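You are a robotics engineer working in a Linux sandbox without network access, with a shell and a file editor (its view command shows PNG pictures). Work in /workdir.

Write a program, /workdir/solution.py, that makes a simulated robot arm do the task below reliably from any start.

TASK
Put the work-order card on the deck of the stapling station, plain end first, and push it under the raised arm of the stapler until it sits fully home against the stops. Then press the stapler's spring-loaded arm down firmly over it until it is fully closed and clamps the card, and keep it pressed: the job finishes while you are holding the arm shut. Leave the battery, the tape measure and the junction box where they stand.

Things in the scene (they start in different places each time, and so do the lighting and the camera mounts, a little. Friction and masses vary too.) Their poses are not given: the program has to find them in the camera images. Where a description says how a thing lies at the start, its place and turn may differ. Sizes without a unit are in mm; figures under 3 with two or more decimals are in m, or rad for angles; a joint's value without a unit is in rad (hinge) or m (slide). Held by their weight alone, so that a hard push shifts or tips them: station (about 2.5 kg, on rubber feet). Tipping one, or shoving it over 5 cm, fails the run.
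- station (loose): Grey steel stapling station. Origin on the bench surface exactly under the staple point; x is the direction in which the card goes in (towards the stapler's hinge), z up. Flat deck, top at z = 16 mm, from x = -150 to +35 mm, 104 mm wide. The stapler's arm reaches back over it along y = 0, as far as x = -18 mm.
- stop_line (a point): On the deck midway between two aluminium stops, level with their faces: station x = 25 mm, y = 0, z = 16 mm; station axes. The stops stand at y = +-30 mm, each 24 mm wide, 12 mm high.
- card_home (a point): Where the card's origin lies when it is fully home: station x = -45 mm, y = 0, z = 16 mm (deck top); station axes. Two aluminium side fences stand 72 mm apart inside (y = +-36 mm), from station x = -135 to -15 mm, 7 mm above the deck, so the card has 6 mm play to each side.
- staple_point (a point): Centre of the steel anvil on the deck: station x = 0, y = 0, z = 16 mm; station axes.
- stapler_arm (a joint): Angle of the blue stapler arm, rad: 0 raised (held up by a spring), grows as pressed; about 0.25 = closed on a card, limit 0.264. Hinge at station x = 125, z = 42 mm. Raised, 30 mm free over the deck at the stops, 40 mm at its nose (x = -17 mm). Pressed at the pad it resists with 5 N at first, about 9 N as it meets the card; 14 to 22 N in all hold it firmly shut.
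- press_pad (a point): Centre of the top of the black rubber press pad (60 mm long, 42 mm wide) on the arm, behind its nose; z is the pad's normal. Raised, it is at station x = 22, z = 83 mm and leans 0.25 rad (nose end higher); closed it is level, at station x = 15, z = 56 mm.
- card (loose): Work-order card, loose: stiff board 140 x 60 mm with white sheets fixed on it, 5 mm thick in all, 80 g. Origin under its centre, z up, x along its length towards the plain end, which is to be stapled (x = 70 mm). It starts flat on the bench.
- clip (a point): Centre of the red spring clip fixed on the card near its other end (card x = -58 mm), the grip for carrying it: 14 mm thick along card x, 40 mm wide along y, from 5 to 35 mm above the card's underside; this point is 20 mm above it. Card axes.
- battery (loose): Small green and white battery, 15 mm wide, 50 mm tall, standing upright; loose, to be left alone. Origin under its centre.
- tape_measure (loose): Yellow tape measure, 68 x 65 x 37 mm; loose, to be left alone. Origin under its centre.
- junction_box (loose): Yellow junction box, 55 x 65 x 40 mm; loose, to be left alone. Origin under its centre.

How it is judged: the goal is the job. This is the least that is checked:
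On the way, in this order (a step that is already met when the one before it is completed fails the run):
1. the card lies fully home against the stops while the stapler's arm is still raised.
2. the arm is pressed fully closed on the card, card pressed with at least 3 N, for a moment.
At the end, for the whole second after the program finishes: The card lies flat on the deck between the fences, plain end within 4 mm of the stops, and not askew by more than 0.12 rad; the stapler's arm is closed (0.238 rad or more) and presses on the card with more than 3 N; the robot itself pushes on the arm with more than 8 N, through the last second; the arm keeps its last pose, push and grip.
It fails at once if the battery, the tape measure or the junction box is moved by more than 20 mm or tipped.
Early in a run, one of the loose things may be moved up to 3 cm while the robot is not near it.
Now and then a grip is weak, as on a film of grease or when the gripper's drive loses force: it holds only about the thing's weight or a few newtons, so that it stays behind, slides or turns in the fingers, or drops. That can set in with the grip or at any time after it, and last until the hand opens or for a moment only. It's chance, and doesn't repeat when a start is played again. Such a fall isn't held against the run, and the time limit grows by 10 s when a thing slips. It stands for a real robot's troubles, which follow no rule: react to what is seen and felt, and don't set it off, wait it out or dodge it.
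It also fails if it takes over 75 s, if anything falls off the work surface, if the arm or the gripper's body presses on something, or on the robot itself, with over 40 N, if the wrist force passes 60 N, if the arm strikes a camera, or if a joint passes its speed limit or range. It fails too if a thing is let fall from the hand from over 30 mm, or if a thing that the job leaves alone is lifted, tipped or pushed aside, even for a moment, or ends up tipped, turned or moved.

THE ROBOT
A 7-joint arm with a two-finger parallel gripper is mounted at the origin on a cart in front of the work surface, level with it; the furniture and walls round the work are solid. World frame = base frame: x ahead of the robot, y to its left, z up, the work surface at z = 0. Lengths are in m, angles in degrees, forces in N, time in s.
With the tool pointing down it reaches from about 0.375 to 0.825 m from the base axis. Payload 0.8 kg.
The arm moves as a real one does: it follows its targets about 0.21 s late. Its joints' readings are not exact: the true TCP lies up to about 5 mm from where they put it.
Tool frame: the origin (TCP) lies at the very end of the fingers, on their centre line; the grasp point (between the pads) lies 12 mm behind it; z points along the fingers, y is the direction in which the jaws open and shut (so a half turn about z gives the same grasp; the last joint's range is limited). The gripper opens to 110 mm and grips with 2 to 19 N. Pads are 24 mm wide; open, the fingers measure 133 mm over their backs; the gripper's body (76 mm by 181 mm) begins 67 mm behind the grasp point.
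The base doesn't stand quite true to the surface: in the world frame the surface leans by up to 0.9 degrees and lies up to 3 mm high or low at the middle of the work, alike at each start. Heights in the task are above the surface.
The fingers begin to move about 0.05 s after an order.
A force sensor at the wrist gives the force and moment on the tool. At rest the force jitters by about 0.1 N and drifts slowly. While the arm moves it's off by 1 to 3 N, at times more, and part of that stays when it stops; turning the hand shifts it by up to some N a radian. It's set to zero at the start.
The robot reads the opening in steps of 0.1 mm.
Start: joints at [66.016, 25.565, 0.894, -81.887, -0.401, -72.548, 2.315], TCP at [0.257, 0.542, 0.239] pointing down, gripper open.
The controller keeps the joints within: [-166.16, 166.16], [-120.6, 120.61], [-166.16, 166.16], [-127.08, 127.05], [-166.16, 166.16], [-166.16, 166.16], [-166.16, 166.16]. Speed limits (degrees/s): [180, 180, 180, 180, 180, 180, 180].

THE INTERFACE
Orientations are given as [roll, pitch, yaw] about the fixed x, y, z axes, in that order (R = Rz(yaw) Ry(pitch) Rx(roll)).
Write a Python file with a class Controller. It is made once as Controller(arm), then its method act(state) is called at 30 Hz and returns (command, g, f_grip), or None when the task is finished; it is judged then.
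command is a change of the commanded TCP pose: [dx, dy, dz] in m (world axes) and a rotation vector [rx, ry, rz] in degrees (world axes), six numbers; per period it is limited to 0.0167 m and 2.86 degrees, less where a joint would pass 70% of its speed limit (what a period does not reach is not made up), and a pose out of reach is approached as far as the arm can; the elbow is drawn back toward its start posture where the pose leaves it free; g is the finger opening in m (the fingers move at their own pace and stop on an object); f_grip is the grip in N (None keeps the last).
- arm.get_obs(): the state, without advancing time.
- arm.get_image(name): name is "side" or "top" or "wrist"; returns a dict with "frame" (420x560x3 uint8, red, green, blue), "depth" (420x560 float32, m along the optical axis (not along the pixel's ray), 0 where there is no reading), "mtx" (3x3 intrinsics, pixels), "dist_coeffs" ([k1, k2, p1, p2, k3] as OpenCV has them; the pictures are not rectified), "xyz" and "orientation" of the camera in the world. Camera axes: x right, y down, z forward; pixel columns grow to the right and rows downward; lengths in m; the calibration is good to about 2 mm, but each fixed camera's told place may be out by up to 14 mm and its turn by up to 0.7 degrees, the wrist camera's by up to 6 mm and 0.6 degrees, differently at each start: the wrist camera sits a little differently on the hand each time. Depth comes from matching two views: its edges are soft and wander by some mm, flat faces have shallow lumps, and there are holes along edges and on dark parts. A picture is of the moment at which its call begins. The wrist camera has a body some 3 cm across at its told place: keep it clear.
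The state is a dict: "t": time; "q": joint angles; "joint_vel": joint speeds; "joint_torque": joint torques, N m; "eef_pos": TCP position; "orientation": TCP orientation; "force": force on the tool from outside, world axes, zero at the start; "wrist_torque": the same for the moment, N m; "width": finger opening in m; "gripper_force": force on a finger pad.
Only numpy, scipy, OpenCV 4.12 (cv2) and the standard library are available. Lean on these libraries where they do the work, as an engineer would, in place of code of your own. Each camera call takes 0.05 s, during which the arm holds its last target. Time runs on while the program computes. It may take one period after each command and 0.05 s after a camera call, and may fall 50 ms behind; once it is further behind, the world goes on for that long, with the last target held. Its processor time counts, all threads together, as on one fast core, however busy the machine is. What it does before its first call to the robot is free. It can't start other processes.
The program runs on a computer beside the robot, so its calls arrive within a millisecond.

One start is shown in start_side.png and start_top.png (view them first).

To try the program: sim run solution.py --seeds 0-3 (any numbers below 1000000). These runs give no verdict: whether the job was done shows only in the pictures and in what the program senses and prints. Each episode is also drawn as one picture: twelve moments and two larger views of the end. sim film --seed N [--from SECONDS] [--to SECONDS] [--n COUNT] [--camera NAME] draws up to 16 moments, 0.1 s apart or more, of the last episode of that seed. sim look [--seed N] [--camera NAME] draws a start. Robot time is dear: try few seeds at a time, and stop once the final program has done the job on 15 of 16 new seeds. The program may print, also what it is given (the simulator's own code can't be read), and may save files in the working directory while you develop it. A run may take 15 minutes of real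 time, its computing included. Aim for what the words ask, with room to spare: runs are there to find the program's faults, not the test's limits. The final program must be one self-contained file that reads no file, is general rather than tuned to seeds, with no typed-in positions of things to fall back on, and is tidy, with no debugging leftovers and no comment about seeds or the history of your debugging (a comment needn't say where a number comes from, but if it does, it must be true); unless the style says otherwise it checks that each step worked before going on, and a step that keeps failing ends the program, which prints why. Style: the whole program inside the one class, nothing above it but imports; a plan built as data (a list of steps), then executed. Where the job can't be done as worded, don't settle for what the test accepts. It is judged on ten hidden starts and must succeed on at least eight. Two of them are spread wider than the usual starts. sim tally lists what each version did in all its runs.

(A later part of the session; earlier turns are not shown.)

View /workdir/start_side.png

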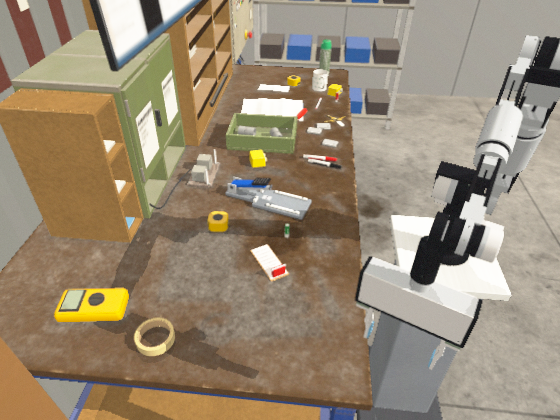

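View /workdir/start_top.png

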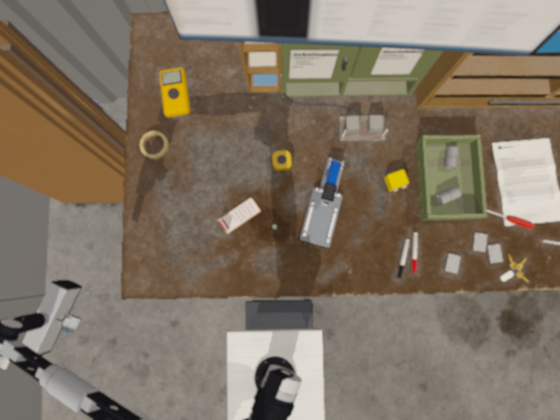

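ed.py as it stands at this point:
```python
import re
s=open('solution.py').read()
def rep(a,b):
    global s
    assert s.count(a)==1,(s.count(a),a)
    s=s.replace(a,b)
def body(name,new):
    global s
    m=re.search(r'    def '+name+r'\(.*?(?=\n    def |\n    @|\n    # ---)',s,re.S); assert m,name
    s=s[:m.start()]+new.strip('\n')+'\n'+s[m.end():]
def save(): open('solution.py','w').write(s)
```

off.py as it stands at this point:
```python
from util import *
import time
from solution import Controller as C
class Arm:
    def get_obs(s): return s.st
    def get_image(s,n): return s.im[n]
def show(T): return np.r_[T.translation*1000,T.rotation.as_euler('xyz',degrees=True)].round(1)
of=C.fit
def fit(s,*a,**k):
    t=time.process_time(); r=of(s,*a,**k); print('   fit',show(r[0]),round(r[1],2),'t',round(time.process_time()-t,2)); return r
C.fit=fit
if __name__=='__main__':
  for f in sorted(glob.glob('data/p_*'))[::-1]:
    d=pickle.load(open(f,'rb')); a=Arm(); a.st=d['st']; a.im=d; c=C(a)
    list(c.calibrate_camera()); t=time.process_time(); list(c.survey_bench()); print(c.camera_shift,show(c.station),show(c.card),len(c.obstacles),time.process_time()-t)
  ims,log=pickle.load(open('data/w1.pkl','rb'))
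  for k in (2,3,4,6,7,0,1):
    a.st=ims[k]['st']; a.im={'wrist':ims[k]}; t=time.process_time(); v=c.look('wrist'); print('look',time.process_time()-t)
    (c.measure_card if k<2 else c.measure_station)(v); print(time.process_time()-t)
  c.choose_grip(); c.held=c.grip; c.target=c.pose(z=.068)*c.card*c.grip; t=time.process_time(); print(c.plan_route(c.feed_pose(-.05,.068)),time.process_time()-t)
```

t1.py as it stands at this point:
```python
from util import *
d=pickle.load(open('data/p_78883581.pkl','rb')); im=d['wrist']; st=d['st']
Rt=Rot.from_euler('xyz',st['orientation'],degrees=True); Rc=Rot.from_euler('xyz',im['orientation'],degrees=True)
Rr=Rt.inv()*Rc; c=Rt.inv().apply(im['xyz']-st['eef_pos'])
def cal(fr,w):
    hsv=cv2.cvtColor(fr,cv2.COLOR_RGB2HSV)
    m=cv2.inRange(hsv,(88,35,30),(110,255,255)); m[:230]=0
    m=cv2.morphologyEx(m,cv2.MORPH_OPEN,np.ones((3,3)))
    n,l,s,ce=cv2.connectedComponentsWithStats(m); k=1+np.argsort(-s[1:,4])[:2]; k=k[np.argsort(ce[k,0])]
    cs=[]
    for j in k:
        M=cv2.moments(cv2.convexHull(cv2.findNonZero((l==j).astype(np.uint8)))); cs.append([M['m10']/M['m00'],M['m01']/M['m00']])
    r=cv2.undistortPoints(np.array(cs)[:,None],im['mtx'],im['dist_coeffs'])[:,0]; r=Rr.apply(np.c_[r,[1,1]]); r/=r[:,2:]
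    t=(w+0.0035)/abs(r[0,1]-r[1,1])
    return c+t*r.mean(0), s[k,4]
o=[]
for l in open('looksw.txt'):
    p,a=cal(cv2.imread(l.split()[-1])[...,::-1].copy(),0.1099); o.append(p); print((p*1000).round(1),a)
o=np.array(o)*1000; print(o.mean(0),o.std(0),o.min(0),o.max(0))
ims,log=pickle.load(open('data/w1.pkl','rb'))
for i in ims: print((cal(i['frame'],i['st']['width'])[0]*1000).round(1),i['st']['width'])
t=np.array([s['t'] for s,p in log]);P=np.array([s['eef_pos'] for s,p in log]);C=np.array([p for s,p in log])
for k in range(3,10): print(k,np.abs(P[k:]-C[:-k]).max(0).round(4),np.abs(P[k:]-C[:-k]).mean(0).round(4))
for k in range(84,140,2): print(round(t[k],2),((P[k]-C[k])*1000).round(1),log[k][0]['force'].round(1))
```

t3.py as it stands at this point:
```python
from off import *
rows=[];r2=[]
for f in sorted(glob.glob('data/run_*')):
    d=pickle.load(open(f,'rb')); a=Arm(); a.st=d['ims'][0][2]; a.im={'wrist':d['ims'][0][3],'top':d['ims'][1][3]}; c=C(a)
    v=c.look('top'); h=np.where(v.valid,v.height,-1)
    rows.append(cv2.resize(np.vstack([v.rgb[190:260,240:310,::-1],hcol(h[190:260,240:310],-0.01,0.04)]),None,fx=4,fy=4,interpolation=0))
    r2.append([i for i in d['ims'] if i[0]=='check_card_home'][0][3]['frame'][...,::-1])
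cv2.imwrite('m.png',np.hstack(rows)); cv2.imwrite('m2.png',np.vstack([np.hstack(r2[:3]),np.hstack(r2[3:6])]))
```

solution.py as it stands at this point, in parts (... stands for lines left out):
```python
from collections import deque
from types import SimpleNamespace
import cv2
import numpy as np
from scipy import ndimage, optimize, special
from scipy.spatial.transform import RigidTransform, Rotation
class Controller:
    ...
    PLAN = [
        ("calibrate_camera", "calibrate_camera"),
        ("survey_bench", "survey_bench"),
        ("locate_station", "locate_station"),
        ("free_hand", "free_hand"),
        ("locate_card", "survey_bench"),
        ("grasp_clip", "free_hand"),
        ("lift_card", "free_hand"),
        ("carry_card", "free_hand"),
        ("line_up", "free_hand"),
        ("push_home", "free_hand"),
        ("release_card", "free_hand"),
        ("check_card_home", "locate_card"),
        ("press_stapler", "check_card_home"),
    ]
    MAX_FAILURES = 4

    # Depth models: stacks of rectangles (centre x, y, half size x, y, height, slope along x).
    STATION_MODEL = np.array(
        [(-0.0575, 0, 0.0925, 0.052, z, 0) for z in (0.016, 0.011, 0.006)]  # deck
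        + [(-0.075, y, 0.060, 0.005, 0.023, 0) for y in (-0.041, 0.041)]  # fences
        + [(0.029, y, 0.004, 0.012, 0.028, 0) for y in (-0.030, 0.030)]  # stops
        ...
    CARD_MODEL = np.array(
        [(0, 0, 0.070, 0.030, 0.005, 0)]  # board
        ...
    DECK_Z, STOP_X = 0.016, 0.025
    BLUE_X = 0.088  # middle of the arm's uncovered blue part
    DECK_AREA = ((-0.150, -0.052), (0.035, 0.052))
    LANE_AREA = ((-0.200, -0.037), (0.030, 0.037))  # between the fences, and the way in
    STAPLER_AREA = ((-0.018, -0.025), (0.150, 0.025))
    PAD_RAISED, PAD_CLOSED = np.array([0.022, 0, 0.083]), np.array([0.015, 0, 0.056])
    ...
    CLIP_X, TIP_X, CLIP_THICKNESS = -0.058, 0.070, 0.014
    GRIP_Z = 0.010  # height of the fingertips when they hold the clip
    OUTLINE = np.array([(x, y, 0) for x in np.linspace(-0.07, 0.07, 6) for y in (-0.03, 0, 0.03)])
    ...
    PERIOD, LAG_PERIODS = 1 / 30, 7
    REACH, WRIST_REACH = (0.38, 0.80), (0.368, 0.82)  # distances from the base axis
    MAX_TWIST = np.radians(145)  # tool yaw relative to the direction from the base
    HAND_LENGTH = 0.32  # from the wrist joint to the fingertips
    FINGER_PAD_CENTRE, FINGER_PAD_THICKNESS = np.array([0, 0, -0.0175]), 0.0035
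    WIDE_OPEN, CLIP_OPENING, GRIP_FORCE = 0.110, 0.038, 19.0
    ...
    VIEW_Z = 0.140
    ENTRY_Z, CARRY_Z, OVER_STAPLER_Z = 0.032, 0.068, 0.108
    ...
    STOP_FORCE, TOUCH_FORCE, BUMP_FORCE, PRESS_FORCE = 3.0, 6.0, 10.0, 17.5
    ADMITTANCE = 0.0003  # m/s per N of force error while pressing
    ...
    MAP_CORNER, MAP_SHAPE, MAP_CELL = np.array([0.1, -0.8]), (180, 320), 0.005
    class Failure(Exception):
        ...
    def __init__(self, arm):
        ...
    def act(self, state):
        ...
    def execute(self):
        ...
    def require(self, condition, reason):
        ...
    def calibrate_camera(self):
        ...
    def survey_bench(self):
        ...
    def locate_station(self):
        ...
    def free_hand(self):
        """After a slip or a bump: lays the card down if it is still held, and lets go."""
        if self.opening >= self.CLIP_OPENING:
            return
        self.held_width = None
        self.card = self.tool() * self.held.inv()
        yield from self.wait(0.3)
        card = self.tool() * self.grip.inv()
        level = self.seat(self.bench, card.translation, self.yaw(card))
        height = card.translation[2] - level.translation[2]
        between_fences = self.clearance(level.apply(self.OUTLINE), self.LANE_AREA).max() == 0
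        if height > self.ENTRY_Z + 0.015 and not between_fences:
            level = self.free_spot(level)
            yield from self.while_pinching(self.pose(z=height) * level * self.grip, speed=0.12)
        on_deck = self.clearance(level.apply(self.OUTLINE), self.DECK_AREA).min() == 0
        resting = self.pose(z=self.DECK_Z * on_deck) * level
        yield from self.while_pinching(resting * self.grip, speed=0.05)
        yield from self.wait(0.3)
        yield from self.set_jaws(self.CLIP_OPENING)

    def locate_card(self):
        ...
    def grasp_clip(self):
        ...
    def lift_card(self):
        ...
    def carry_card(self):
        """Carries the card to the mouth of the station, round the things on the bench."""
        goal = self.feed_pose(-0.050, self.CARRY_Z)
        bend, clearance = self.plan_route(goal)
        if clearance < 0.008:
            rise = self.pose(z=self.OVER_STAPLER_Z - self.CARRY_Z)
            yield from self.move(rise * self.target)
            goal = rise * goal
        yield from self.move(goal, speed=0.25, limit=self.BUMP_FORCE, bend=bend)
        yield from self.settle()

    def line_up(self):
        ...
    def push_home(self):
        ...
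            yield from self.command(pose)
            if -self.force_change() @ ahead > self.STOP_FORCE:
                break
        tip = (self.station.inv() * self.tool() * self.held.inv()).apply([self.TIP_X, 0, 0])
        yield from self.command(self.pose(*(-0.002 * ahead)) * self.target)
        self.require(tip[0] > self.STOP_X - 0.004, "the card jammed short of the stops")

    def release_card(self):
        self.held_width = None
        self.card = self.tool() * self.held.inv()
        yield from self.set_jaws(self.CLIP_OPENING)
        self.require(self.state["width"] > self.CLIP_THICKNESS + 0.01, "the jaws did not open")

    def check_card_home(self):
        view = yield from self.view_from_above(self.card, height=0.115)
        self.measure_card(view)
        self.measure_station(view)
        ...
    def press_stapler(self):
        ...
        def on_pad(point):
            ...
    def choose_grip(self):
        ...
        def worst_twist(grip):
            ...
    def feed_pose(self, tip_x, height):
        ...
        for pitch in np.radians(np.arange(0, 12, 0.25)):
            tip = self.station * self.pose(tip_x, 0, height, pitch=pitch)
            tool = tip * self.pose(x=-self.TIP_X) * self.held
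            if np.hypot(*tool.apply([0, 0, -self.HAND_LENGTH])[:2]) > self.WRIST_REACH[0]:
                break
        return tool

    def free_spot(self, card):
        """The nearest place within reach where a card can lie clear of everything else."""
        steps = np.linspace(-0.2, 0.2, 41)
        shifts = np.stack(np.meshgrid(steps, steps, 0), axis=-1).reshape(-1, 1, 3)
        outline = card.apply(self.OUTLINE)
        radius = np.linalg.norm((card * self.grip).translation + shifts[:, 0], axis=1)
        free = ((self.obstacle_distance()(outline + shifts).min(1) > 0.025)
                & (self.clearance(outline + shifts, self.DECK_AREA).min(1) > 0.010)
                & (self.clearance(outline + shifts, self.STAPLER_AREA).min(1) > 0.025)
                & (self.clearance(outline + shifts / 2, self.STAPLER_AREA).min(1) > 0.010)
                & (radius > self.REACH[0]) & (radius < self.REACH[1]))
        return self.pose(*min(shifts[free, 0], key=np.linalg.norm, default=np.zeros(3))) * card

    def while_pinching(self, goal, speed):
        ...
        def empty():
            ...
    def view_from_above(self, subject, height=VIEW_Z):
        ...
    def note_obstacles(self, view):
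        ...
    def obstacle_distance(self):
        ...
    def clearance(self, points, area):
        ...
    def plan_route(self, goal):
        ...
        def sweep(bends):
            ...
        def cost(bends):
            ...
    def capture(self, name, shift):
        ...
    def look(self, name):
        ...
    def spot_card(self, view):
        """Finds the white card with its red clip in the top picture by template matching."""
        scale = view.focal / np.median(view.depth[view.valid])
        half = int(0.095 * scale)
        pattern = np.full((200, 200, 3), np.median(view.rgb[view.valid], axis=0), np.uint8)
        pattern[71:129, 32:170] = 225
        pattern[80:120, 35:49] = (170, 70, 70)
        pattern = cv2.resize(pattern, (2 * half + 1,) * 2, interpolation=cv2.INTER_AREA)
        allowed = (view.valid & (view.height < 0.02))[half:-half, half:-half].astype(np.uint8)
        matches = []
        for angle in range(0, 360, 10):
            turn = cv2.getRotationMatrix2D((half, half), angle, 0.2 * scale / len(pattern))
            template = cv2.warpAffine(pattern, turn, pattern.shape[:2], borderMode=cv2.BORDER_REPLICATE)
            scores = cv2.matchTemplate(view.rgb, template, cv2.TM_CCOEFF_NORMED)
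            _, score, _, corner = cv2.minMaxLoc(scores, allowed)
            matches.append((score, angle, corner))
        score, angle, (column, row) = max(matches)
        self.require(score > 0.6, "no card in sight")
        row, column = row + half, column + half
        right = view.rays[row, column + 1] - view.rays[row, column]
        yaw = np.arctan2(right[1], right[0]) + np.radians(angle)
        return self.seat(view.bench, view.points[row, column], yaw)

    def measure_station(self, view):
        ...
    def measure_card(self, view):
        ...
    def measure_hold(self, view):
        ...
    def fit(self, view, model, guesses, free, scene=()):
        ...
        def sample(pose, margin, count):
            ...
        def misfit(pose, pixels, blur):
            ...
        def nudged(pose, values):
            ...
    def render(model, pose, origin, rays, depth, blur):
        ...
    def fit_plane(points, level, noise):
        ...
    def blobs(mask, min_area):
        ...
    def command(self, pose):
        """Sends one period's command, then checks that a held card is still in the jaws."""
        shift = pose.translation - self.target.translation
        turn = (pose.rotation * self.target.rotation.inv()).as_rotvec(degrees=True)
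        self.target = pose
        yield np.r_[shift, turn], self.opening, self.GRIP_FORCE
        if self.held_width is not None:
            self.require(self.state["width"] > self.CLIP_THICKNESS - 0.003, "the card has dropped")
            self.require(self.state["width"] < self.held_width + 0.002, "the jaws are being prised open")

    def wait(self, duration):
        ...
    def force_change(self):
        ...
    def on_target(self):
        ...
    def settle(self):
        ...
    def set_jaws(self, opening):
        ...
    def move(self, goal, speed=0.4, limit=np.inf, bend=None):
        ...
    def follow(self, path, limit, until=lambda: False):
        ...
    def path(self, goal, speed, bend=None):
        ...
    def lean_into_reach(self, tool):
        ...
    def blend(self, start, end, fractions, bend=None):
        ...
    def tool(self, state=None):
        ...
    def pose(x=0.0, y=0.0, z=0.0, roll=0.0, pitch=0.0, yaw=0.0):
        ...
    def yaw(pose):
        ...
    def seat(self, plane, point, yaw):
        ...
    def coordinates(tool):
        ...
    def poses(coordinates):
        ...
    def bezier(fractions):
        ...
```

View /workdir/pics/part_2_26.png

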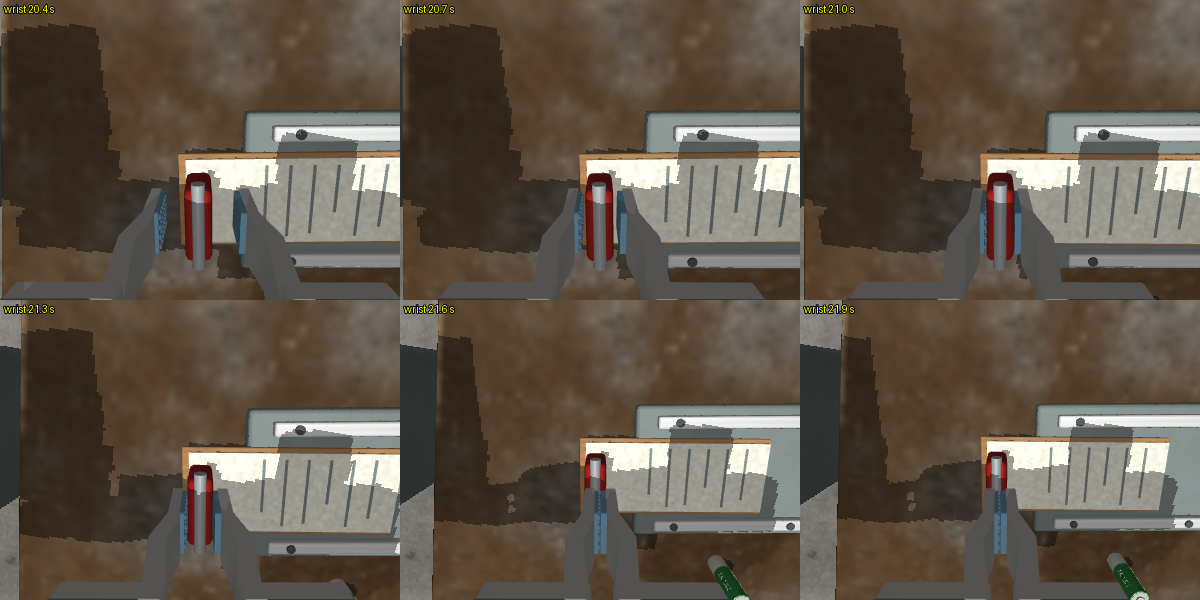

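```bash
cd /workdir; python3 - <<'E'
import ed,re
from ed import rep,body,save
rep('''            self.require(self.state["width"] > self.CLIP_THICKNESS - 0.003, "the card has dropped")
            self.require(self.state["width"] < self.held_width + 0.002, "the jaws are being prised open")
''','''            self.require(self.CLIP_THICKNESS - 0.003 < self.state["width"] < self.held_width + 0.002,
                         "the jaws have lost the clip")
            self.require(self.state["gripper_force"] > 0.4 * self.GRIP_FORCE, "the grip has gone weak")
''')
rep("MAX_FAILURES = 4","MAX_FAILURES = 5")
rep("self.feed_pose(-0.050, self.CARRY_Z)","self.feed_pose(-0.055, self.CARRY_Z)")
rep('''limit=self.BUMP_FORCE, bend=bend)
        yield from self.settle()
''','''limit=self.BUMP_FORCE, bend=bend)
        yield from self.settle()
        self.require(self.on_target(), "the station is out of reach")
''')
rep('''        yield from self.wait(0.3)
        yield from self.set_jaws(self.CLIP_OPENING)
''','''        yield from self.wait(0.3)
        yield from self.let_go()
''')
body('release_card','''
    def release_card(self):
        self.card = self.tool() * self.held.inv()
        yield from self.let_go()
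''')
rep('''    def free_spot(self''','''    def let_go(self):
        self.held_width = None
        yield from self.set_jaws(self.CLIP_OPENING)
        self.require(self.state["width"] > self.CLIP_OPENING - 0.005, "the jaws did not open")

    def free_spot(self''')
save()
E
cat > t5.py <<'E'
from off import *
import copy
d=pickle.load(open('data/p_78883581.pkl','rb')); a=Arm(); a.st=d['st']; a.im=d; c=C(a); v0=c.look('top')
omt=cv2.matchTemplate; acc=[]
def mt(*x): r=omt(*x); acc.append(r); return r
cv2.matchTemplate=mt
out=[]
for l in open('looks.txt'):
    v=copy.copy(v0); v.rgb=cv2.imread(l.split()[-1])[...,::-1].copy(); v.height=v0.height*0; v.valid=cv2.dilate(v0.valid.astype(np.uint8),np.ones((9,9)))>0; acc.clear()
    T=c.spot_card(v); A=np.array(acc); h=(420-A.shape[1])//2; S=A.max(0)*v.valid[h:-h,h:-h]; r,q=np.unravel_index(S.argmax(),S.shape); best=S.max(); k=A[:,r,q].argmax()
    flip=A[(k+18)%36,r-3:r+4,q-3:q+4].max(); S[max(r-25,0):r+25,max(q-25,0):q+25]=0
    blue=cv2.inRange(cv2.cvtColor(v.rgb,cv2.COLOR_RGB2HSV),(98,110,60),(120,255,255))
    print(round(best,2),'flip',round(flip,2),'other',round(S.max(),2),'yaw',round(np.degrees(c.yaw(T))),'blue',[int(b.sum()) for b in c.blobs((blue>0)&v.valid,10)])
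E
python3 t5.py
```

```text
0.93 flip 0.9 other 0.72 yaw 39 blue [220]
0.96 flip 0.93 other 0.75 yaw -31 blue [255]
0.96 flip 0.92 other 0.72 yaw -41 blue [223]
0.96 flip 0.92 other 0.73 yaw -31 blue [242]
0.92 flip 0.87 other 0.72 yaw 29 blue [240]
0.94 flip 0.91 other 0.74 yaw -21 blue [231]
0.96 flip 0.92 other 0.72 yaw 39 blue [232]
0.96 flip 0.93 other 0.74 yaw -1 blue [211]
0.94 flip 0.9 other 0.73 yaw 9 blue [209]
0.96 flip 0.91 other 0.72 yaw 9 blue [227]
0.93 flip 0.89 other 0.65 yaw 49 blue [232]
0.95 flip 0.93 other 0.71 yaw -31 blue [219]
0.96 flip 0.91 other 0.72 yaw 39 blue [229]
0.93 flip 0.9 other 0.7 yaw -31 blue [226]
0.93 flip 0.89 other 0.74 yaw -51 blue [233]
0.95 flip 0.93 other 0.73 yaw 19 blue [227]
0.95 flip 0.92 other 0.73 yaw -41 blue [223]
0.95 flip 0.92 other 0.71 yaw -11 blue [230]
0.95 flip 0.93 other 0.74 yaw 39 blue [254]
0.96 flip 0.91 other 0.73 yaw -1 blue [231]
0.96 flip 0.94 other 0.68 yaw -21 blue [228]
0.9 flip 0.89 other 0.72 yaw 139 blue [223]
0.92 flip 0.89 other 0.72 yaw 9 blue [229]
0.89 flip 0.86 other 0.73 yaw -11 blue [234]
0.96 flip 0.92 other 0.73 yaw 49 blue [238]
0.95 flip 0.9 other 0.73 yaw 69 blue [237]
0.95 flip 0.93 other 0.73 yaw 29 blue [232]
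0.95 flip 0.89 other 0.74 yaw -61 blue [232]
0.96 flip 0.92 other 0.74 yaw 9 blue [234]
0.91 flip 0.87 other 0.74 yaw -21 blue [220]
```

```bash
cd /workdir; python3 - <<'E'
import ed,re
from ed import rep,body,save
rep('''"""Finds the white card with its red clip in the top picture by template matching."""''','''"""Finds the white card in the top picture by template matching; the clip's end is higher."""''')
rep('''        pattern[71:129, 32:170] = 225
        pattern[80:120, 35:49] = (170, 70, 70)
''','''        pattern[71:129, 34:166] = 225  # the white sheets, one pixel to the millimetre
''')
rep('''        half = int(0.095 * scale)''','''        half = round(0.1 * scale)''')
rep('''cv2.getRotationMatrix2D((half, half), angle, 0.2 * scale / len(pattern))''','''cv2.getRotationMatrix2D((half, half), angle, 1)''')
rep("range(0, 360, 10):\n            turn","range(0, 180, 10):\n            turn")
rep('''        return self.seat(view.bench, view.points[row, column], yaw)
''','''
        def clip_height(card):
            offsets = np.linalg.norm(view.points[..., :2] - card.apply([self.CLIP_X, 0, 0])[:2], axis=-1)
            return np.percentile(view.height[view.valid & (offsets < 0.018)], 80)

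        return max((self.seat(view.bench, view.points[row, column], yaw + flip) for flip in (0, np.pi)),
                   key=clip_height)
''')
save()
E
sed -i 's/flip=A\[(k+18)%36.*max(); S/flip=0; S/' t5.py; python3 t5.py | awk '{print $1,$5}' | tr '\n' ';'; cat > t6.py <<'E'
from off import *
for f in sorted(glob.glob('data/run_*')):
    d=pickle.load(open(f,'rb')); a=Arm(); a.st=d['ims'][0][2]; a.im={'wrist':d['ims'][0][3],'top':d['ims'][1][3]}; c=C(a)
    v=c.look('top'); T=c.spot_card(v); H=[]
    for x in(-.058,.058):
        o=np.linalg.norm(v.points[...,:2]-T.apply([x,0,0])[:2],axis=-1); H.append(np.percentile(v.height[v.valid&(o<.018)],80)*1000)
    print(round(np.degrees(c.yaw(T))),np.round(H,1))
E
python3 t6.py | tr '\n' ';'; cat solution.py
```

```text
0.93 0.7;0.94 0.73;0.95 0.69;0.95 0.71;0.9 0.7;0.94 0.7;0.91 0.7;0.94 0.71;0.92 0.71;0.93 0.69;0.92 0.63;0.93 0.68;0.92 0.7;0.92 0.67;0.92 0.7;0.94 0.71;0.94 0.71;0.94 0.68;0.95 0.71;0.93 0.71;0.95 0.66;0.89 0.69;0.91 0.69;0.87 0.68;0.95 0.71;0.93 0.71;0.95 0.71;0.92 0.72;0.95 0.72;0.9 0.71;-39 [28.4  7.6];-72 [28.2  5.7];-31 [23.8  8. ];38 [22.5  7.1];29 [25.5  7.8];-29 [27.7  6.1];1 [27.1  4.5];40 [30.5  5.6];10 [28.3  8.4];-29 [27.3  6.6];40 [29.3  4.8];9 [29.5  5.7];-20 [20.9  5. ];-41 [24.2  4.2];-1 [23.1  3.7];49 [30.2  7.1];from collections import deque
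from types import SimpleNamespace

import cv2
import numpy as np
from scipy import ndimage, optimize, special
from scipy.spatial.transform import RigidTransform, Rotation


class Controller:
    """Feeds the work-order card into the stapling station and holds the stapler shut.

    The top camera finds things roughly; the wrist camera fixes their poses by fitting depth
    models; the wrist force finds the stops and sets the press. Units: m, rad, N, s.
    """

    # The plan: (step, step to resume from when it fails). Each step checks its own result.
    PLAN = [
        ("calibrate_camera", "calibrate_camera"),
        ("survey_bench", "survey_bench"),
        ("locate_station", "locate_station"),
        ("free_hand", "free_hand"),
        ("locate_card", "survey_bench"),
        ("grasp_clip", "free_hand"),
        ("lift_card", "free_hand"),
        ("carry_card", "free_hand"),
        ("line_up", "free_hand"),
        ("push_home", "free_hand"),
        ("release_card", "free_hand"),
        ("check_card_home", "locate_card"),
        ("press_stapler", "check_card_home"),
    ]
    MAX_FAILURES = 5

    # Depth models: stacks of rectangles (centre x, y, half size x, y, height, slope along x).
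    STATION_MODEL = np.array(
        [(-0.0575, 0, 0.0925, 0.052, z, 0) for z in (0.016, 0.011, 0.006)]  # deck
        + [(-0.075, y, 0.060, 0.005, 0.023, 0) for y in (-0.041, 0.041)]  # fences
        + [(0.029, y, 0.004, 0.012, 0.028, 0) for y in (-0.030, 0.030)]  # stops
        + [(0.090, 0, 0.060, 0.031, 0.016, 0),  # foot of the stapler
           (0.057, 0, 0.068, 0.019, 0.070, -0.255),  # raised arm
           (0.022, 0, 0.029, 0.021, 0.083, -0.255)])  # press pad
    CARD_MODEL = np.array(
        [(0, 0, 0.070, 0.030, 0.005, 0)]  # board
        + [(-0.058, 0, 0.007, 0.020, z, 0) for z in (0.012, 0.019, 0.026, 0.033)])  # clip

    # Station frame.
    DECK_Z, STOP_X = 0.016, 0.025
    BLUE_X = 0.088  # middle of the arm's uncovered blue part
    DECK_AREA = ((-0.150, -0.052), (0.035, 0.052))
    LANE_AREA = ((-0.200, -0.037), (0.030, 0.037))  # between the fences, and the way in
    STAPLER_AREA = ((-0.018, -0.025), (0.150, 0.025))
    PAD_RAISED, PAD_CLOSED = np.array([0.022, 0, 0.083]), np.array([0.015, 0, 0.056])
    # Card frame.
    CLIP_X, TIP_X, CLIP_THICKNESS = -0.058, 0.070, 0.014
    GRIP_Z = 0.010  # height of the fingertips when they hold the clip
    OUTLINE = np.array([(x, y, 0) for x in np.linspace(-0.07, 0.07, 6) for y in (-0.03, 0, 0.03)])
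    # Robot.
    PERIOD, LAG_PERIODS = 1 / 30, 7
    REACH, WRIST_REACH = (0.38, 0.80), (0.368, 0.82)  # distances from the base axis
    MAX_TWIST = np.radians(145)  # tool yaw relative to the direction from the base
    HAND_LENGTH = 0.32  # from the wrist joint to the fingertips
    FINGER_PAD_CENTRE, FINGER_PAD_THICKNESS = np.array([0, 0, -0.0175]), 0.0035
    WIDE_OPEN, CLIP_OPENING, GRIP_FORCE = 0.110, 0.038, 19.0
    # Heights above the bench: of the fingertips, then of the card's underside.
    VIEW_Z = 0.140
    ENTRY_Z, CARRY_Z, OVER_STAPLER_Z = 0.032, 0.068, 0.108
    # Forces.
    STOP_FORCE, TOUCH_FORCE, BUMP_FORCE, PRESS_FORCE = 3.0, 6.0, 10.0, 17.5
    ADMITTANCE = 0.0003  # m/s per N of force error while pressing
    # Obstacle map.
    MAP_CORNER, MAP_SHAPE, MAP_CELL = np.array([0.1, -0.8]), (180, 320), 0.005

    class Failure(Exception):
        """A step did not achieve what it was meant to."""

    def __init__(self, arm):
        self.arm = arm
        self.state = arm.get_obs()
        self.target = self.tool()  # the pose the arm has been commanded to
        self.parked = self.target  # out of the top camera's way
        self.opening = self.WIDE_OPEN
        self.forces = deque(maxlen=40)  # the latest wrist forces
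        self.camera_shift = np.zeros(3)  # correction of the wrist camera's place, tool frame
        self.pixel_rays = {}
        self.bench = np.zeros(3)  # the bench's plane as the wrist camera last saw it
        self.station = self.card = None  # latest poses in the world
        self.grip = None  # the tool's pose in the card's frame, as intended
        self.held = None  # the same as measured, while the card is in the hand
        self.held_width = None
        self.obstacles = np.empty((0, 2))
        self.program = self.execute()

    def act(self, state):
        self.state = state
        self.forces.append(state["force"])
        return next(self.program, None)

    def execute(self):
        names = [name for name, _ in self.PLAN]
        failures = dict.fromkeys(names, 0)
        index = 0
        while index < len(self.PLAN):
            name, resume = self.PLAN[index]
            try:
                yield from getattr(self, name)()
                index += 1
            except self.Failure as reason:
                failures[name] += 1
                print(f"{self.state['t']:.1f} s: {name} failed: {reason}")
                if failures[name] >= self.MAX_FAILURES:
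                    print(f"Giving up: {name} keeps failing.")
                    return
                index = names.index(resume)
        print(f"{self.state['t']:.1f} s: done, the stapler is held shut on the card.")

    def require(self, condition, reason):
        if not condition:
            raise self.Failure(reason)

    # ------------------------------------------------------------------ steps

    def calibrate_camera(self):
        """Corrects the wrist camera's place from where it sees the two blue finger pads."""
        yield from self.wait(0.1)
        view = self.capture("wrist", np.zeros(3))
        blue = cv2.inRange(cv2.cvtColor(view.rgb, cv2.COLOR_RGB2HSV), (88, 35, 30), (110, 255, 255))
        pads = [blob for blob in self.blobs(blue, 800) if np.median(view.depth[blob]) < 0.2][:2]
        self.require(len(pads) == 2, "the finger pads are not visible")
        to_tool = view.tool.inv()
        rays = []
        for pad in pads:
            hull = cv2.moments(cv2.convexHull(cv2.findNonZero(pad.astype(np.uint8))))
            centre = (hull["m10"] / hull["m00"], hull["m01"] / hull["m00"])
            ray = to_tool.rotation.apply(cv2.getRectSubPix(view.rays, (1, 1), centre)[0, 0])
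            rays.append(ray / ray[2])
        distance = (self.state["width"] + self.FINGER_PAD_THICKNESS) / abs(rays[0][1] - rays[1][1])
        seen = to_tool.apply(view.origin) + distance * np.mean(rays, axis=0)
        self.camera_shift = self.FINGER_PAD_CENTRE - seen
        self.require(np.linalg.norm(self.camera_shift) < 0.014, "the correction is implausible")

    def survey_bench(self):
        """Finds the station, the card and whatever else stands on the bench, from above."""
        yield from self.move(self.parked)
        view = self.look("top")
        self.obstacles = np.empty((0, 2))
        blue = cv2.inRange(cv2.cvtColor(view.rgb, cv2.COLOR_RGB2HSV), (98, 110, 60), (120, 255, 255))
        arms = self.blobs((blue > 0) & view.valid & (view.height > 0.03), 40)
        self.require(arms, "no blue stapler arm in sight")
        centre = np.median(view.points[arms[0]], axis=0)
        guesses = [self.seat(view.bench, centre, yaw) * self.pose(x=-self.BLUE_X)
                   for yaw in np.radians(np.arange(0, 360, 10))]
        self.station, match = self.fit(view, self.STATION_MODEL, guesses, [0, 1, 5])
        self.require(match > 0.5, "nothing matches the station's shape")
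        self.card = self.spot_card(view)
        self.note_obstacles(view)
        self.choose_grip()

    def locate_station(self):
        rough = self.station
        view = yield from self.view_from_above(rough * self.pose(x=-0.045))
        self.measure_station(view)
        # The top camera's error at the station applies to all else that it saw.
        error = self.station.translation - rough.translation
        self.card = self.pose(*error) * self.card
        self.obstacles = self.obstacles + error[:2]
        self.note_obstacles(view)

    def free_hand(self):
        """After a slip or a bump: lays the card down if it is still held, and lets go."""
        if self.opening >= self.CLIP_OPENING:
            return
        self.held_width = None
        self.card = self.tool() * self.held.inv()
        yield from self.wait(0.3)
        card = self.tool() * self.grip.inv()
        level = self.seat(self.bench, card.translation, self.yaw(card))
        height = card.translation[2] - level.translation[2]
        between_fences = self.clearance(level.apply(self.OUTLINE), self.LANE_AREA).max() == 0
        if height > self.ENTRY_Z + 0.015 and not between_fences:
            level = self.free_spot(level)
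            yield from self.while_pinching(self.pose(z=height) * level * self.grip, speed=0.12)
        on_deck = self.clearance(level.apply(self.OUTLINE), self.DECK_AREA).min() == 0
        resting = self.pose(z=self.DECK_Z * on_deck) * level
        yield from self.while_pinching(resting * self.grip, speed=0.05)
        yield from self.wait(0.3)
        yield from self.let_go()

    def locate_card(self):
        view = yield from self.view_from_above(self.card)
        self.measure_card(view)
        self.note_obstacles(view)
        self.choose_grip()

    def grasp_clip(self):
        self.opening, self.held = self.CLIP_OPENING, self.grip
        self.require(self.card.rotation.as_matrix()[2, 2] > 0.8, "the card lies too steeply")
        grasp = self.lean_into_reach(self.card * self.grip)
        yield from self.move(grasp * self.pose(z=-0.100))
        yield from self.move(grasp * self.pose(z=-0.036), speed=0.15, limit=self.BUMP_FORCE)
        yield from self.settle()
        self.require(self.on_target(), "the clip is out of reach")
        yield from self.move(grasp * self.pose(z=0.001), speed=0.05, limit=self.TOUCH_FORCE)
        yield from self.wait(0.3)
        # Easing up while the jaws close keeps the arm from bearing down on the card.
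        yield from self.command(self.pose(z=0.002) * self.target)
        yield from self.set_jaws(0.0)
        width = self.state["width"]
        self.require(-0.003 < width - self.CLIP_THICKNESS < 0.008, f"the jaws closed to {width:.4f} m")
        self.held_width = width

    def lift_card(self):
        """Raises the card, drawing it out first if it lies under the stapler's arm."""
        level = self.seat(self.bench, self.card.translation, self.yaw(self.card))
        height = max(self.ENTRY_Z, self.card.translation[2] - level.translation[2])
        lifted = self.pose(z=height) * level
        for back in np.arange(0, 0.15, 0.005):
            clear = lifted * self.pose(x=-back)
            if self.clearance(clear.apply(self.OUTLINE), self.STAPLER_AREA).min() > 0.010:
                break
        if back > 0:
            for pose in (lifted * self.pose(x=-0.005), clear):
                yield from self.move(pose * self.held, speed=0.08, limit=self.BUMP_FORCE)
        raised = self.pose(z=self.CARRY_Z - height) * clear
        yield from self.move(raised * self.held, speed=0.12, limit=self.BUMP_FORCE)
        yield from self.settle()
        self.measure_hold(self.look("wrist"))

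    def carry_card(self):
        """Carries the card to the mouth of the station, round the things on the bench."""
        goal = self.feed_pose(-0.055, self.CARRY_Z)
        bend, clearance = self.plan_route(goal)
        if clearance < 0.008:
            rise = self.pose(z=self.OVER_STAPLER_Z - self.CARRY_Z)
            yield from self.move(rise * self.target)
            goal = rise * goal
        yield from self.move(goal, speed=0.25, limit=self.BUMP_FORCE, bend=bend)
        yield from self.settle()
        self.require(self.on_target(), "the station is out of reach")

    def line_up(self):
        """Measures card and station in one picture, then lowers the card between the fences."""
        view = self.look("wrist")
        self.measure_hold(view)
        self.measure_station(view)
        for tip_x, height in ((-0.032, self.ENTRY_Z), (-0.010, self.DECK_Z + 0.010)):
            yield from self.move(self.feed_pose(tip_x, height), speed=0.10, limit=self.BUMP_FORCE)
        yield from self.settle()
        self.require(self.on_target(), "the station is out of reach")
        self.measure_hold(self.look("wrist"))
        yield from self.move(self.feed_pose(0.005, self.DECK_Z + 0.002), speed=0.04, limit=self.BUMP_FORCE)

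    def push_home(self):
        """Slides the card forward until the stops are felt."""
        ahead = self.station.rotation.apply([1, 0, 0])
        start, end = self.target, self.feed_pose(self.STOP_X + 0.008, self.DECK_Z + 0.0015)
        steps = int(np.linalg.norm(end.translation - start.translation) / (0.008 * self.PERIOD))
        for pose in self.blend(start, end, np.linspace(0, 1, steps)):
            yield from self.command(pose)
            if -self.force_change() @ ahead > self.STOP_FORCE:
                break
        tip = (self.station.inv() * self.tool() * self.held.inv()).apply([self.TIP_X, 0, 0])
        yield from self.command(self.pose(*(-0.002 * ahead)) * self.target)
        self.require(tip[0] > self.STOP_X - 0.004, "the card jammed short of the stops")

    def release_card(self):
        self.card = self.tool() * self.held.inv()
        yield from self.let_go()

    def check_card_home(self):
        view = yield from self.view_from_above(self.card, height=0.115)
        self.measure_card(view)
        self.measure_station(view)
        card = self.station.inv() * self.card
        x, y, z = card.translation - (self.STOP_X - self.TIP_X, 0, self.DECK_Z)
        askew = card.rotation.magnitude()
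        self.require(abs(x) < 0.0025 and abs(y) < 0.007 and abs(z) < 0.002 and askew < 0.05,
                     f"the card is off by ({x:.4f}, {y:.4f}, {z:.4f}) m, {askew:.3f} rad")

    def press_stapler(self):
        """Follows the pad down with closed fingertips, then regulates the force."""
        def on_pad(point):
            return self.station * self.pose(*point) * RigidTransform.from_rotation(self.grip.rotation)

        self.opening = 0.0
        yield from self.move(on_pad(self.PAD_RAISED + (0, 0, 0.025)), speed=0.15)
        yield from self.move(on_pad(self.PAD_RAISED + (0, 0, 0.006)), speed=0.06)
        yield from self.settle()
        unloaded = np.mean(list(self.forces)[-6:], axis=0)
        wanted = unloaded + self.station.rotation.apply([0, 0, self.PRESS_FORCE])
        yield from self.move(on_pad(self.PAD_RAISED), speed=0.04)
< truncated lines 292-460 >
...:
            radius = np.hypot(view.points[..., 0], view.points[..., 1])
            view.valid &= (radius > 0.28) & (radius < 0.92) & (view.points[..., 2] < 0.15)
        low = view.points[view.valid & (view.points[..., 2] < 0.045)][::20]
        self.require(len(low) > 100, "the bench is not in sight")
        view.bench = self.fit_plane(low, np.percentile(low[:, 2], 25), view.noise)
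        view.height = view.points @ np.r_[-view.bench[:2], 1] - view.bench[2]
        if wrist:
            self.bench = view.bench
        return view

    def spot_card(self, view):
        """Finds the white card in the top picture by template matching; the clip's end is higher."""
        scale = view.focal / np.median(view.depth[view.valid])
        half = round(0.1 * scale)
        pattern = np.full((200, 200, 3), np.median(view.rgb[view.valid], axis=0), np.uint8)
        pattern[71:129, 34:166] = 225  # the white sheets, one pixel to the millimetre
        pattern = cv2.resize(pattern, (2 * half + 1,) * 2, interpolation=cv2.INTER_AREA)
        allowed = (view.valid & (view.height < 0.02))[half:-half, half:-half].astype(np.uint8)
        matches = []
        for angle in range(0, 180, 10):
            turn = cv2.getRotationMatrix2D((half, half), angle, 1)
            template = cv2.warpAffine(pattern, turn, pattern.shape[:2], borderMode=cv2.BORDER_REPLICATE)
            scores = cv2.matchTemplate(view.rgb, template, cv2.TM_CCOEFF_NORMED)
            _, score, _, corner = cv2.minMaxLoc(scores, allowed)
            matches.append((score, angle, corner))
        score, angle, (column, row) = max(matches)
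        self.require(score > 0.6, "no card in sight")
        row, column = row + half, column + half
        right = view.rays[row, column + 1] - view.rays[row, column]
        yaw = np.arctan2(right[1], right[0]) + np.radians(angle)

        def clip_height(card):
            offsets = np.linalg.norm(view.points[..., :2] - card.apply([self.CLIP_X, 0, 0])[:2], axis=-1)
            return np.percentile(view.height[view.valid & (offsets < 0.018)], 80)

        return max((self.seat(view.bench, view.points[row, column], yaw + flip) for flip in (0, np.pi)),
                   key=clip_height)

    def measure_station(self, view):
        seated = self.seat(view.bench, self.station.translation, self.yaw(self.station))
        shifts = np.linspace(-0.05, 0.05, 9)
        guesses = [seated * self.pose(x, y) for x in shifts for y in shifts]
        station, match = self.fit(view, self.STATION_MODEL, guesses, [0, 1, 5],
                                  [(self.CARD_MODEL, self.card)])
        self.require(match > 0.45, "the station is not where it was seen")
        self.station = station

    def measure_card(self, view):
        """Finds the card wherever it lies, flat or leaning, starting from its red clip."""
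        red, green, blue = np.moveaxis(view.rgb.astype(np.float32), -1, 0)
        reddish = (red > 1.9 * np.maximum(green, blue)) & (red > 35) & (view.height > 0.015)
        ground = view.points[view.valid][::12]
        guesses = []
        for blob in self.blobs(cv2.dilate((reddish & view.valid).astype(np.uint8), np.ones((7, 7))), 150)[:3]:
            clip = np.median(view.points[blob & reddish & view.valid], axis=0)
            offsets = (ground - clip) @ [1, 1j, 0]
            for yaw in np.radians(np.arange(0, 360, 10)):
                local = offsets * np.exp(-1j * yaw)
                board = ground[(np.abs(local.real - 0.05) < 0.035) & (np.abs(local.imag) < 0.015)
                               & (ground[:, 2] < clip[2] + 0.01)]
                if len(board) > 30:
                    plane = self.fit_plane(board, np.median(board[:, 2]), view.noise)
                    guesses.append(self.seat(plane, clip, yaw) * self.pose(-self.CLIP_X, 0, -0.005))
        self.require(guesses, "the red clip is not in sight")
        card, match = self.fit(view, self.CARD_MODEL, guesses, range(6),
                               [(self.STATION_MODEL, self.station)])
        self.require(match > 0.55, "nothing matches the card's shape")
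        self.card = card

    def measure_hold(self, view):
        """Measures how the card sits in the fingers."""
        card, match = self.fit(view, self.CARD_MODEL, [view.tool * self.held.inv()], range(6),
                               [(self.STATION_MODEL, self.station)])
        self.require(match > 0.55, "the card is not level in the hand")
        self.card, self.held = card, card.inv() * view.tool
        slip = self.grip.inv() * self.held
        self.require(np.linalg.norm(slip.translation) < 0.008 and slip.rotation.magnitude() < 0.09,
                     "the card has slipped in the fingers")

    def fit(self, view, model, guesses, free, scene=()):
        """Fits a model's pose to a depth picture, from the best of some guesses.

        `free` lists the pose components to adjust; `behind` is the station's pose, if the station
        is part of the background. Returns the pose and the share of the model's surface that
        was found where it should be.
        """
        rays, depth = view.rays[view.valid].astype(float), view.depth[view.valid]

        def sample(pose, margin, count):
            to_body = pose.inv()
            origin, local = to_body.apply(view.origin), rays @ pose.rotation.as_matrix()
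            hits = origin[:2] + local[:, :2] * ((model[0, 4] - origin[2]) / local[:, 2:])
            chosen = np.flatnonzero((np.abs(hits - model[0, :2]) < model[0, 2:4] + margin).all(1))
            self.require(len(chosen) > 200, "the subject is out of sight")
            chosen = np.random.default_rng(0).permutation(chosen)[:count]
            normal = np.r_[-view.bench[:2], 1]
            back = (view.bench[2] - view.origin @ normal) / (rays[chosen] @ normal)
            for other, place in scene:
                back = self.render(other, place, view.origin, rays[chosen], back, 0.001)
            return rays[chosen], depth[chosen], back

        def misfit(pose, pixels, blur):
            directions, seen, back = pixels
            return self.render(model, pose, view.origin, directions, back, blur) - seen

        def nudged(pose, values):
            change = np.zeros(6)
            change[list(free)] = values
            return pose * self.pose(*change)

        pixels = sample(guesses[0], 0.2, 4000)
        pose = min(guesses, key=lambda guess: np.log1p((misfit(guess, pixels, 0.003) / view.noise) ** 2).sum())
        for blur, margin in ((0.003, 0.030), (0.001, 0.012)):
            pixels = sample(pose, margin, 4000)
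            result = optimize.least_squares(
                lambda values: misfit(nudged(pose, values), pixels, blur), np.zeros(len(free)),
                loss="cauchy", f_scale=view.noise + blur, max_nfev=25, ftol=1e-4,
                x_scale=np.array([0.01, 0.01, 0.01, 0.2, 0.2, 0.2])[list(free)])
            pose = nudged(pose, result.x)
        _, seen, back = pixels
        exposed = (back - (seen + result.fun) > 0.003) & (result.fun < 0.02)
        return pose, np.sum(np.abs(result.fun[exposed]) < view.noise) / max(exposed.sum(), 300)

    @staticmethod
    def render(model, pose, origin, rays, depth, blur):
        """Lays a model with softened edges over a background depth, along the given rays."""
        ox, oy, oz = pose.inv().apply(origin)
        rx, ry, rz = pose.rotation.as_matrix().T @ rays.T
        for x, y, half_x, half_y, z, slope in model[np.argsort(model[:, 4])]:
            hit = (z + slope * (ox - x) - oz) / (rz - slope * rx)
            inside = np.minimum(half_x - np.abs(ox + hit * rx - x), half_y - np.abs(oy + hit * ry - y))
            depth = depth + special.expit(inside / blur) * np.minimum(hit - depth, 0)
        return depth

    @staticmethod
    def fit_plane(points, level, noise):
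        """Robust plane z = ax + by + c through the points near a given level."""
        design = np.c_[points[:, :2], np.ones(len(points))]
        plane = np.array([0, 0, level])
        for band in (3, 2, 1.5, 1):
            near = np.abs(design @ plane - points[:, 2]) < band * noise
            if near.sum() > 10:
                plane = np.linalg.lstsq(design[near], points[near, 2], rcond=None)[0]
        return plane

    @staticmethod
    def blobs(mask, min_area):
        """Masks of the connected regions of at least a given area, largest first."""
        _, labels, stats, _ = cv2.connectedComponentsWithStats((mask > 0).astype(np.uint8))
        areas = stats[:, cv2.CC_STAT_AREA]
        return [labels == k for k in np.argsort(-areas) if k > 0 and areas[k] >= min_area]

    # ------------------------------------------------------------------ motion

    def command(self, pose):
        """Sends one period's command, then checks that a held card is still in the jaws."""
        shift = pose.translation - self.target.translation
        turn = (pose.rotation * self.target.rotation.inv()).as_rotvec(degrees=True)
        self.target = pose
        yield np.r_[shift, turn], self.opening, self.GRIP_FORCE
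        if self.held_width is not None:
            self.require(self.CLIP_THICKNESS - 0.003 < self.state["width"] < self.held_width + 0.002,
                         "the jaws have lost the clip")
            self.require(self.state["gripper_force"] > 0.4 * self.GRIP_FORCE, "the grip has gone weak")

    def wait(self, duration):
        for _ in range(round(duration / self.PERIOD)):
            yield from self.command(self.target)

    def force_change(self):
        """The wrist force now, less its recent level, which holds the sensor's wandering offset."""
        forces = np.array(self.forces)
        return forces[-2:].mean(0) - np.median(forces, axis=0)

    def on_target(self):
        error = self.tool().inv() * self.target
        return np.linalg.norm(error.translation) < 0.005 and error.rotation.magnitude() < 0.015

    def settle(self):
        """Lets the arm catch up with its target, and makes up for commands that it cut short."""
        yield from self.wait(0.45)
        if not self.on_target():
            yield from self.wait(0.3)
        if not self.on_target():
            goal, self.target = self.target, self.tool()
            yield from self.move(goal, speed=0.05, limit=self.BUMP_FORCE)
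            yield from self.wait(0.45)

    def set_jaws(self, opening):
        """Opens or closes the jaws and waits until they have stopped."""
        self.opening = opening
        yield from self.wait(0.15)
        for _ in range(20):
            before = self.state["width"]
            yield from self.wait(0.1)
            if abs(self.state["width"] - before) < 0.0003:
                break

    def move(self, goal, speed=0.4, limit=np.inf, bend=None):
        """Moves to a goal; fails if the wrist force jumps by more than a limit on the way."""
        clear = yield from self.follow(self.path(goal, speed, bend), limit)
        self.require(clear, "the hand bumped into something")

    def follow(self, path, limit, until=lambda: False):
        """Runs along a path. At a sudden rise in force, takes back the commands that the arm
        has not caught up with and returns False."""
        sent = []
        for pose in path:
            sent.append(self.target)
            yield from self.command(pose)
            if np.linalg.norm(self.force_change()) > limit:
                for earlier in reversed(sent[-self.LAG_PERIODS:]):
                    yield from self.command(earlier)
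                return False
            if until():
                break
        return True

    def path(self, goal, speed, bend=None):
        """Tool poses, one per period, that ease from the target to a goal within a top speed."""
        goal = self.lean_into_reach(goal)
        fractions = np.linspace(0, 1, 60)
        samples = self.blend(self.target, goal, fractions, bend)
        shifts = np.linalg.norm(np.diff(samples.translation, axis=0), axis=1)
        turns = (samples.rotation[1:] * samples.rotation[:-1].inv()).magnitude()
        times = np.r_[0, np.cumsum(np.maximum(shifts / speed, turns / 1.3) + 1e-6)]
        phase = np.linspace(0, 1, int(max(1.5 * times[-1], 0.35) / self.PERIOD) + 1)[1:]
        eased = np.interp((3 - 2 * phase) * phase ** 2 * times[-1], times, fractions)
        return self.blend(self.target, goal, eased, bend)

    def lean_into_reach(self, tool):
        """Tilts a tool pose about the fingertips just enough for the wrist to be within reach."""
        x, y, _ = tool.apply([0, 0, -self.HAND_LENGTH])
        radius = np.hypot(x, y)
        angle = (np.clip(radius, *self.WRIST_REACH) - radius) / self.HAND_LENGTH
        lean = Rotation.from_rotvec(np.array([-y, x, 0]) * angle / radius)
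        return RigidTransform.from_components(tool.translation, lean * tool.rotation)

    def blend(self, start, end, fractions, bend=None):
        """Poses on a Bezier curve in base-centred coordinates; `bend` sets its inner points."""
        controls = np.linspace(self.coordinates(start), self.coordinates(end), 4)
        if bend is not None:
            controls[1:3, [0, 1, 3]] = bend
        return self.poses(self.bezier(fractions) @ controls)

    # ------------------------------------------------------------------ geometry

    def tool(self, state=None):
        state = state or self.state
        return self.pose(*state["eef_pos"], *np.radians(state["orientation"]))

    @staticmethod
    def pose(x=0.0, y=0.0, z=0.0, roll=0.0, pitch=0.0, yaw=0.0):
        return RigidTransform.from_components([x, y, z], Rotation.from_euler("xyz", [roll, pitch, yaw]))

    @staticmethod
    def yaw(pose):
        return pose.rotation.as_euler("xyz")[2]

    def seat(self, plane, point, yaw):
        """The pose that stands on a plane, above or below a point, with a given heading."""
        tilt = self.pose(*point[:2], plane @ [*point[:2], 1], roll=plane[1], pitch=-plane[0])
        return tilt * self.pose(yaw=yaw)

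    @staticmethod
    def coordinates(tool):
        """Radius, azimuth, height, twist (yaw less azimuth), roll and pitch of a tool pose."""
        x, y, z = tool.translation
        azimuth = np.arctan2(y, x)
        roll, pitch, twist = (Rotation.from_euler("z", -azimuth) * tool.rotation).as_euler("xyz")
        return np.array([np.hypot(x, y), azimuth, z, twist, roll % (2 * np.pi), pitch])

    @staticmethod
    def poses(coordinates):
        """The inverse of `coordinates`, for one row or many."""
        radius, azimuth, z, twist, roll, pitch = coordinates.T
        return RigidTransform.from_components(
            np.stack([radius * np.cos(azimuth), radius * np.sin(azimuth), z], axis=-1),
            Rotation.from_euler("xyz", np.stack([roll, pitch, twist + azimuth], axis=-1)))

    @staticmethod
    def bezier(fractions):
        """Weights of a cubic Bezier curve's four control points."""
        u, k = fractions[:, None], np.arange(4)
        return special.comb(3, k) * u ** k * (1 - u) ** (3 - k)
```

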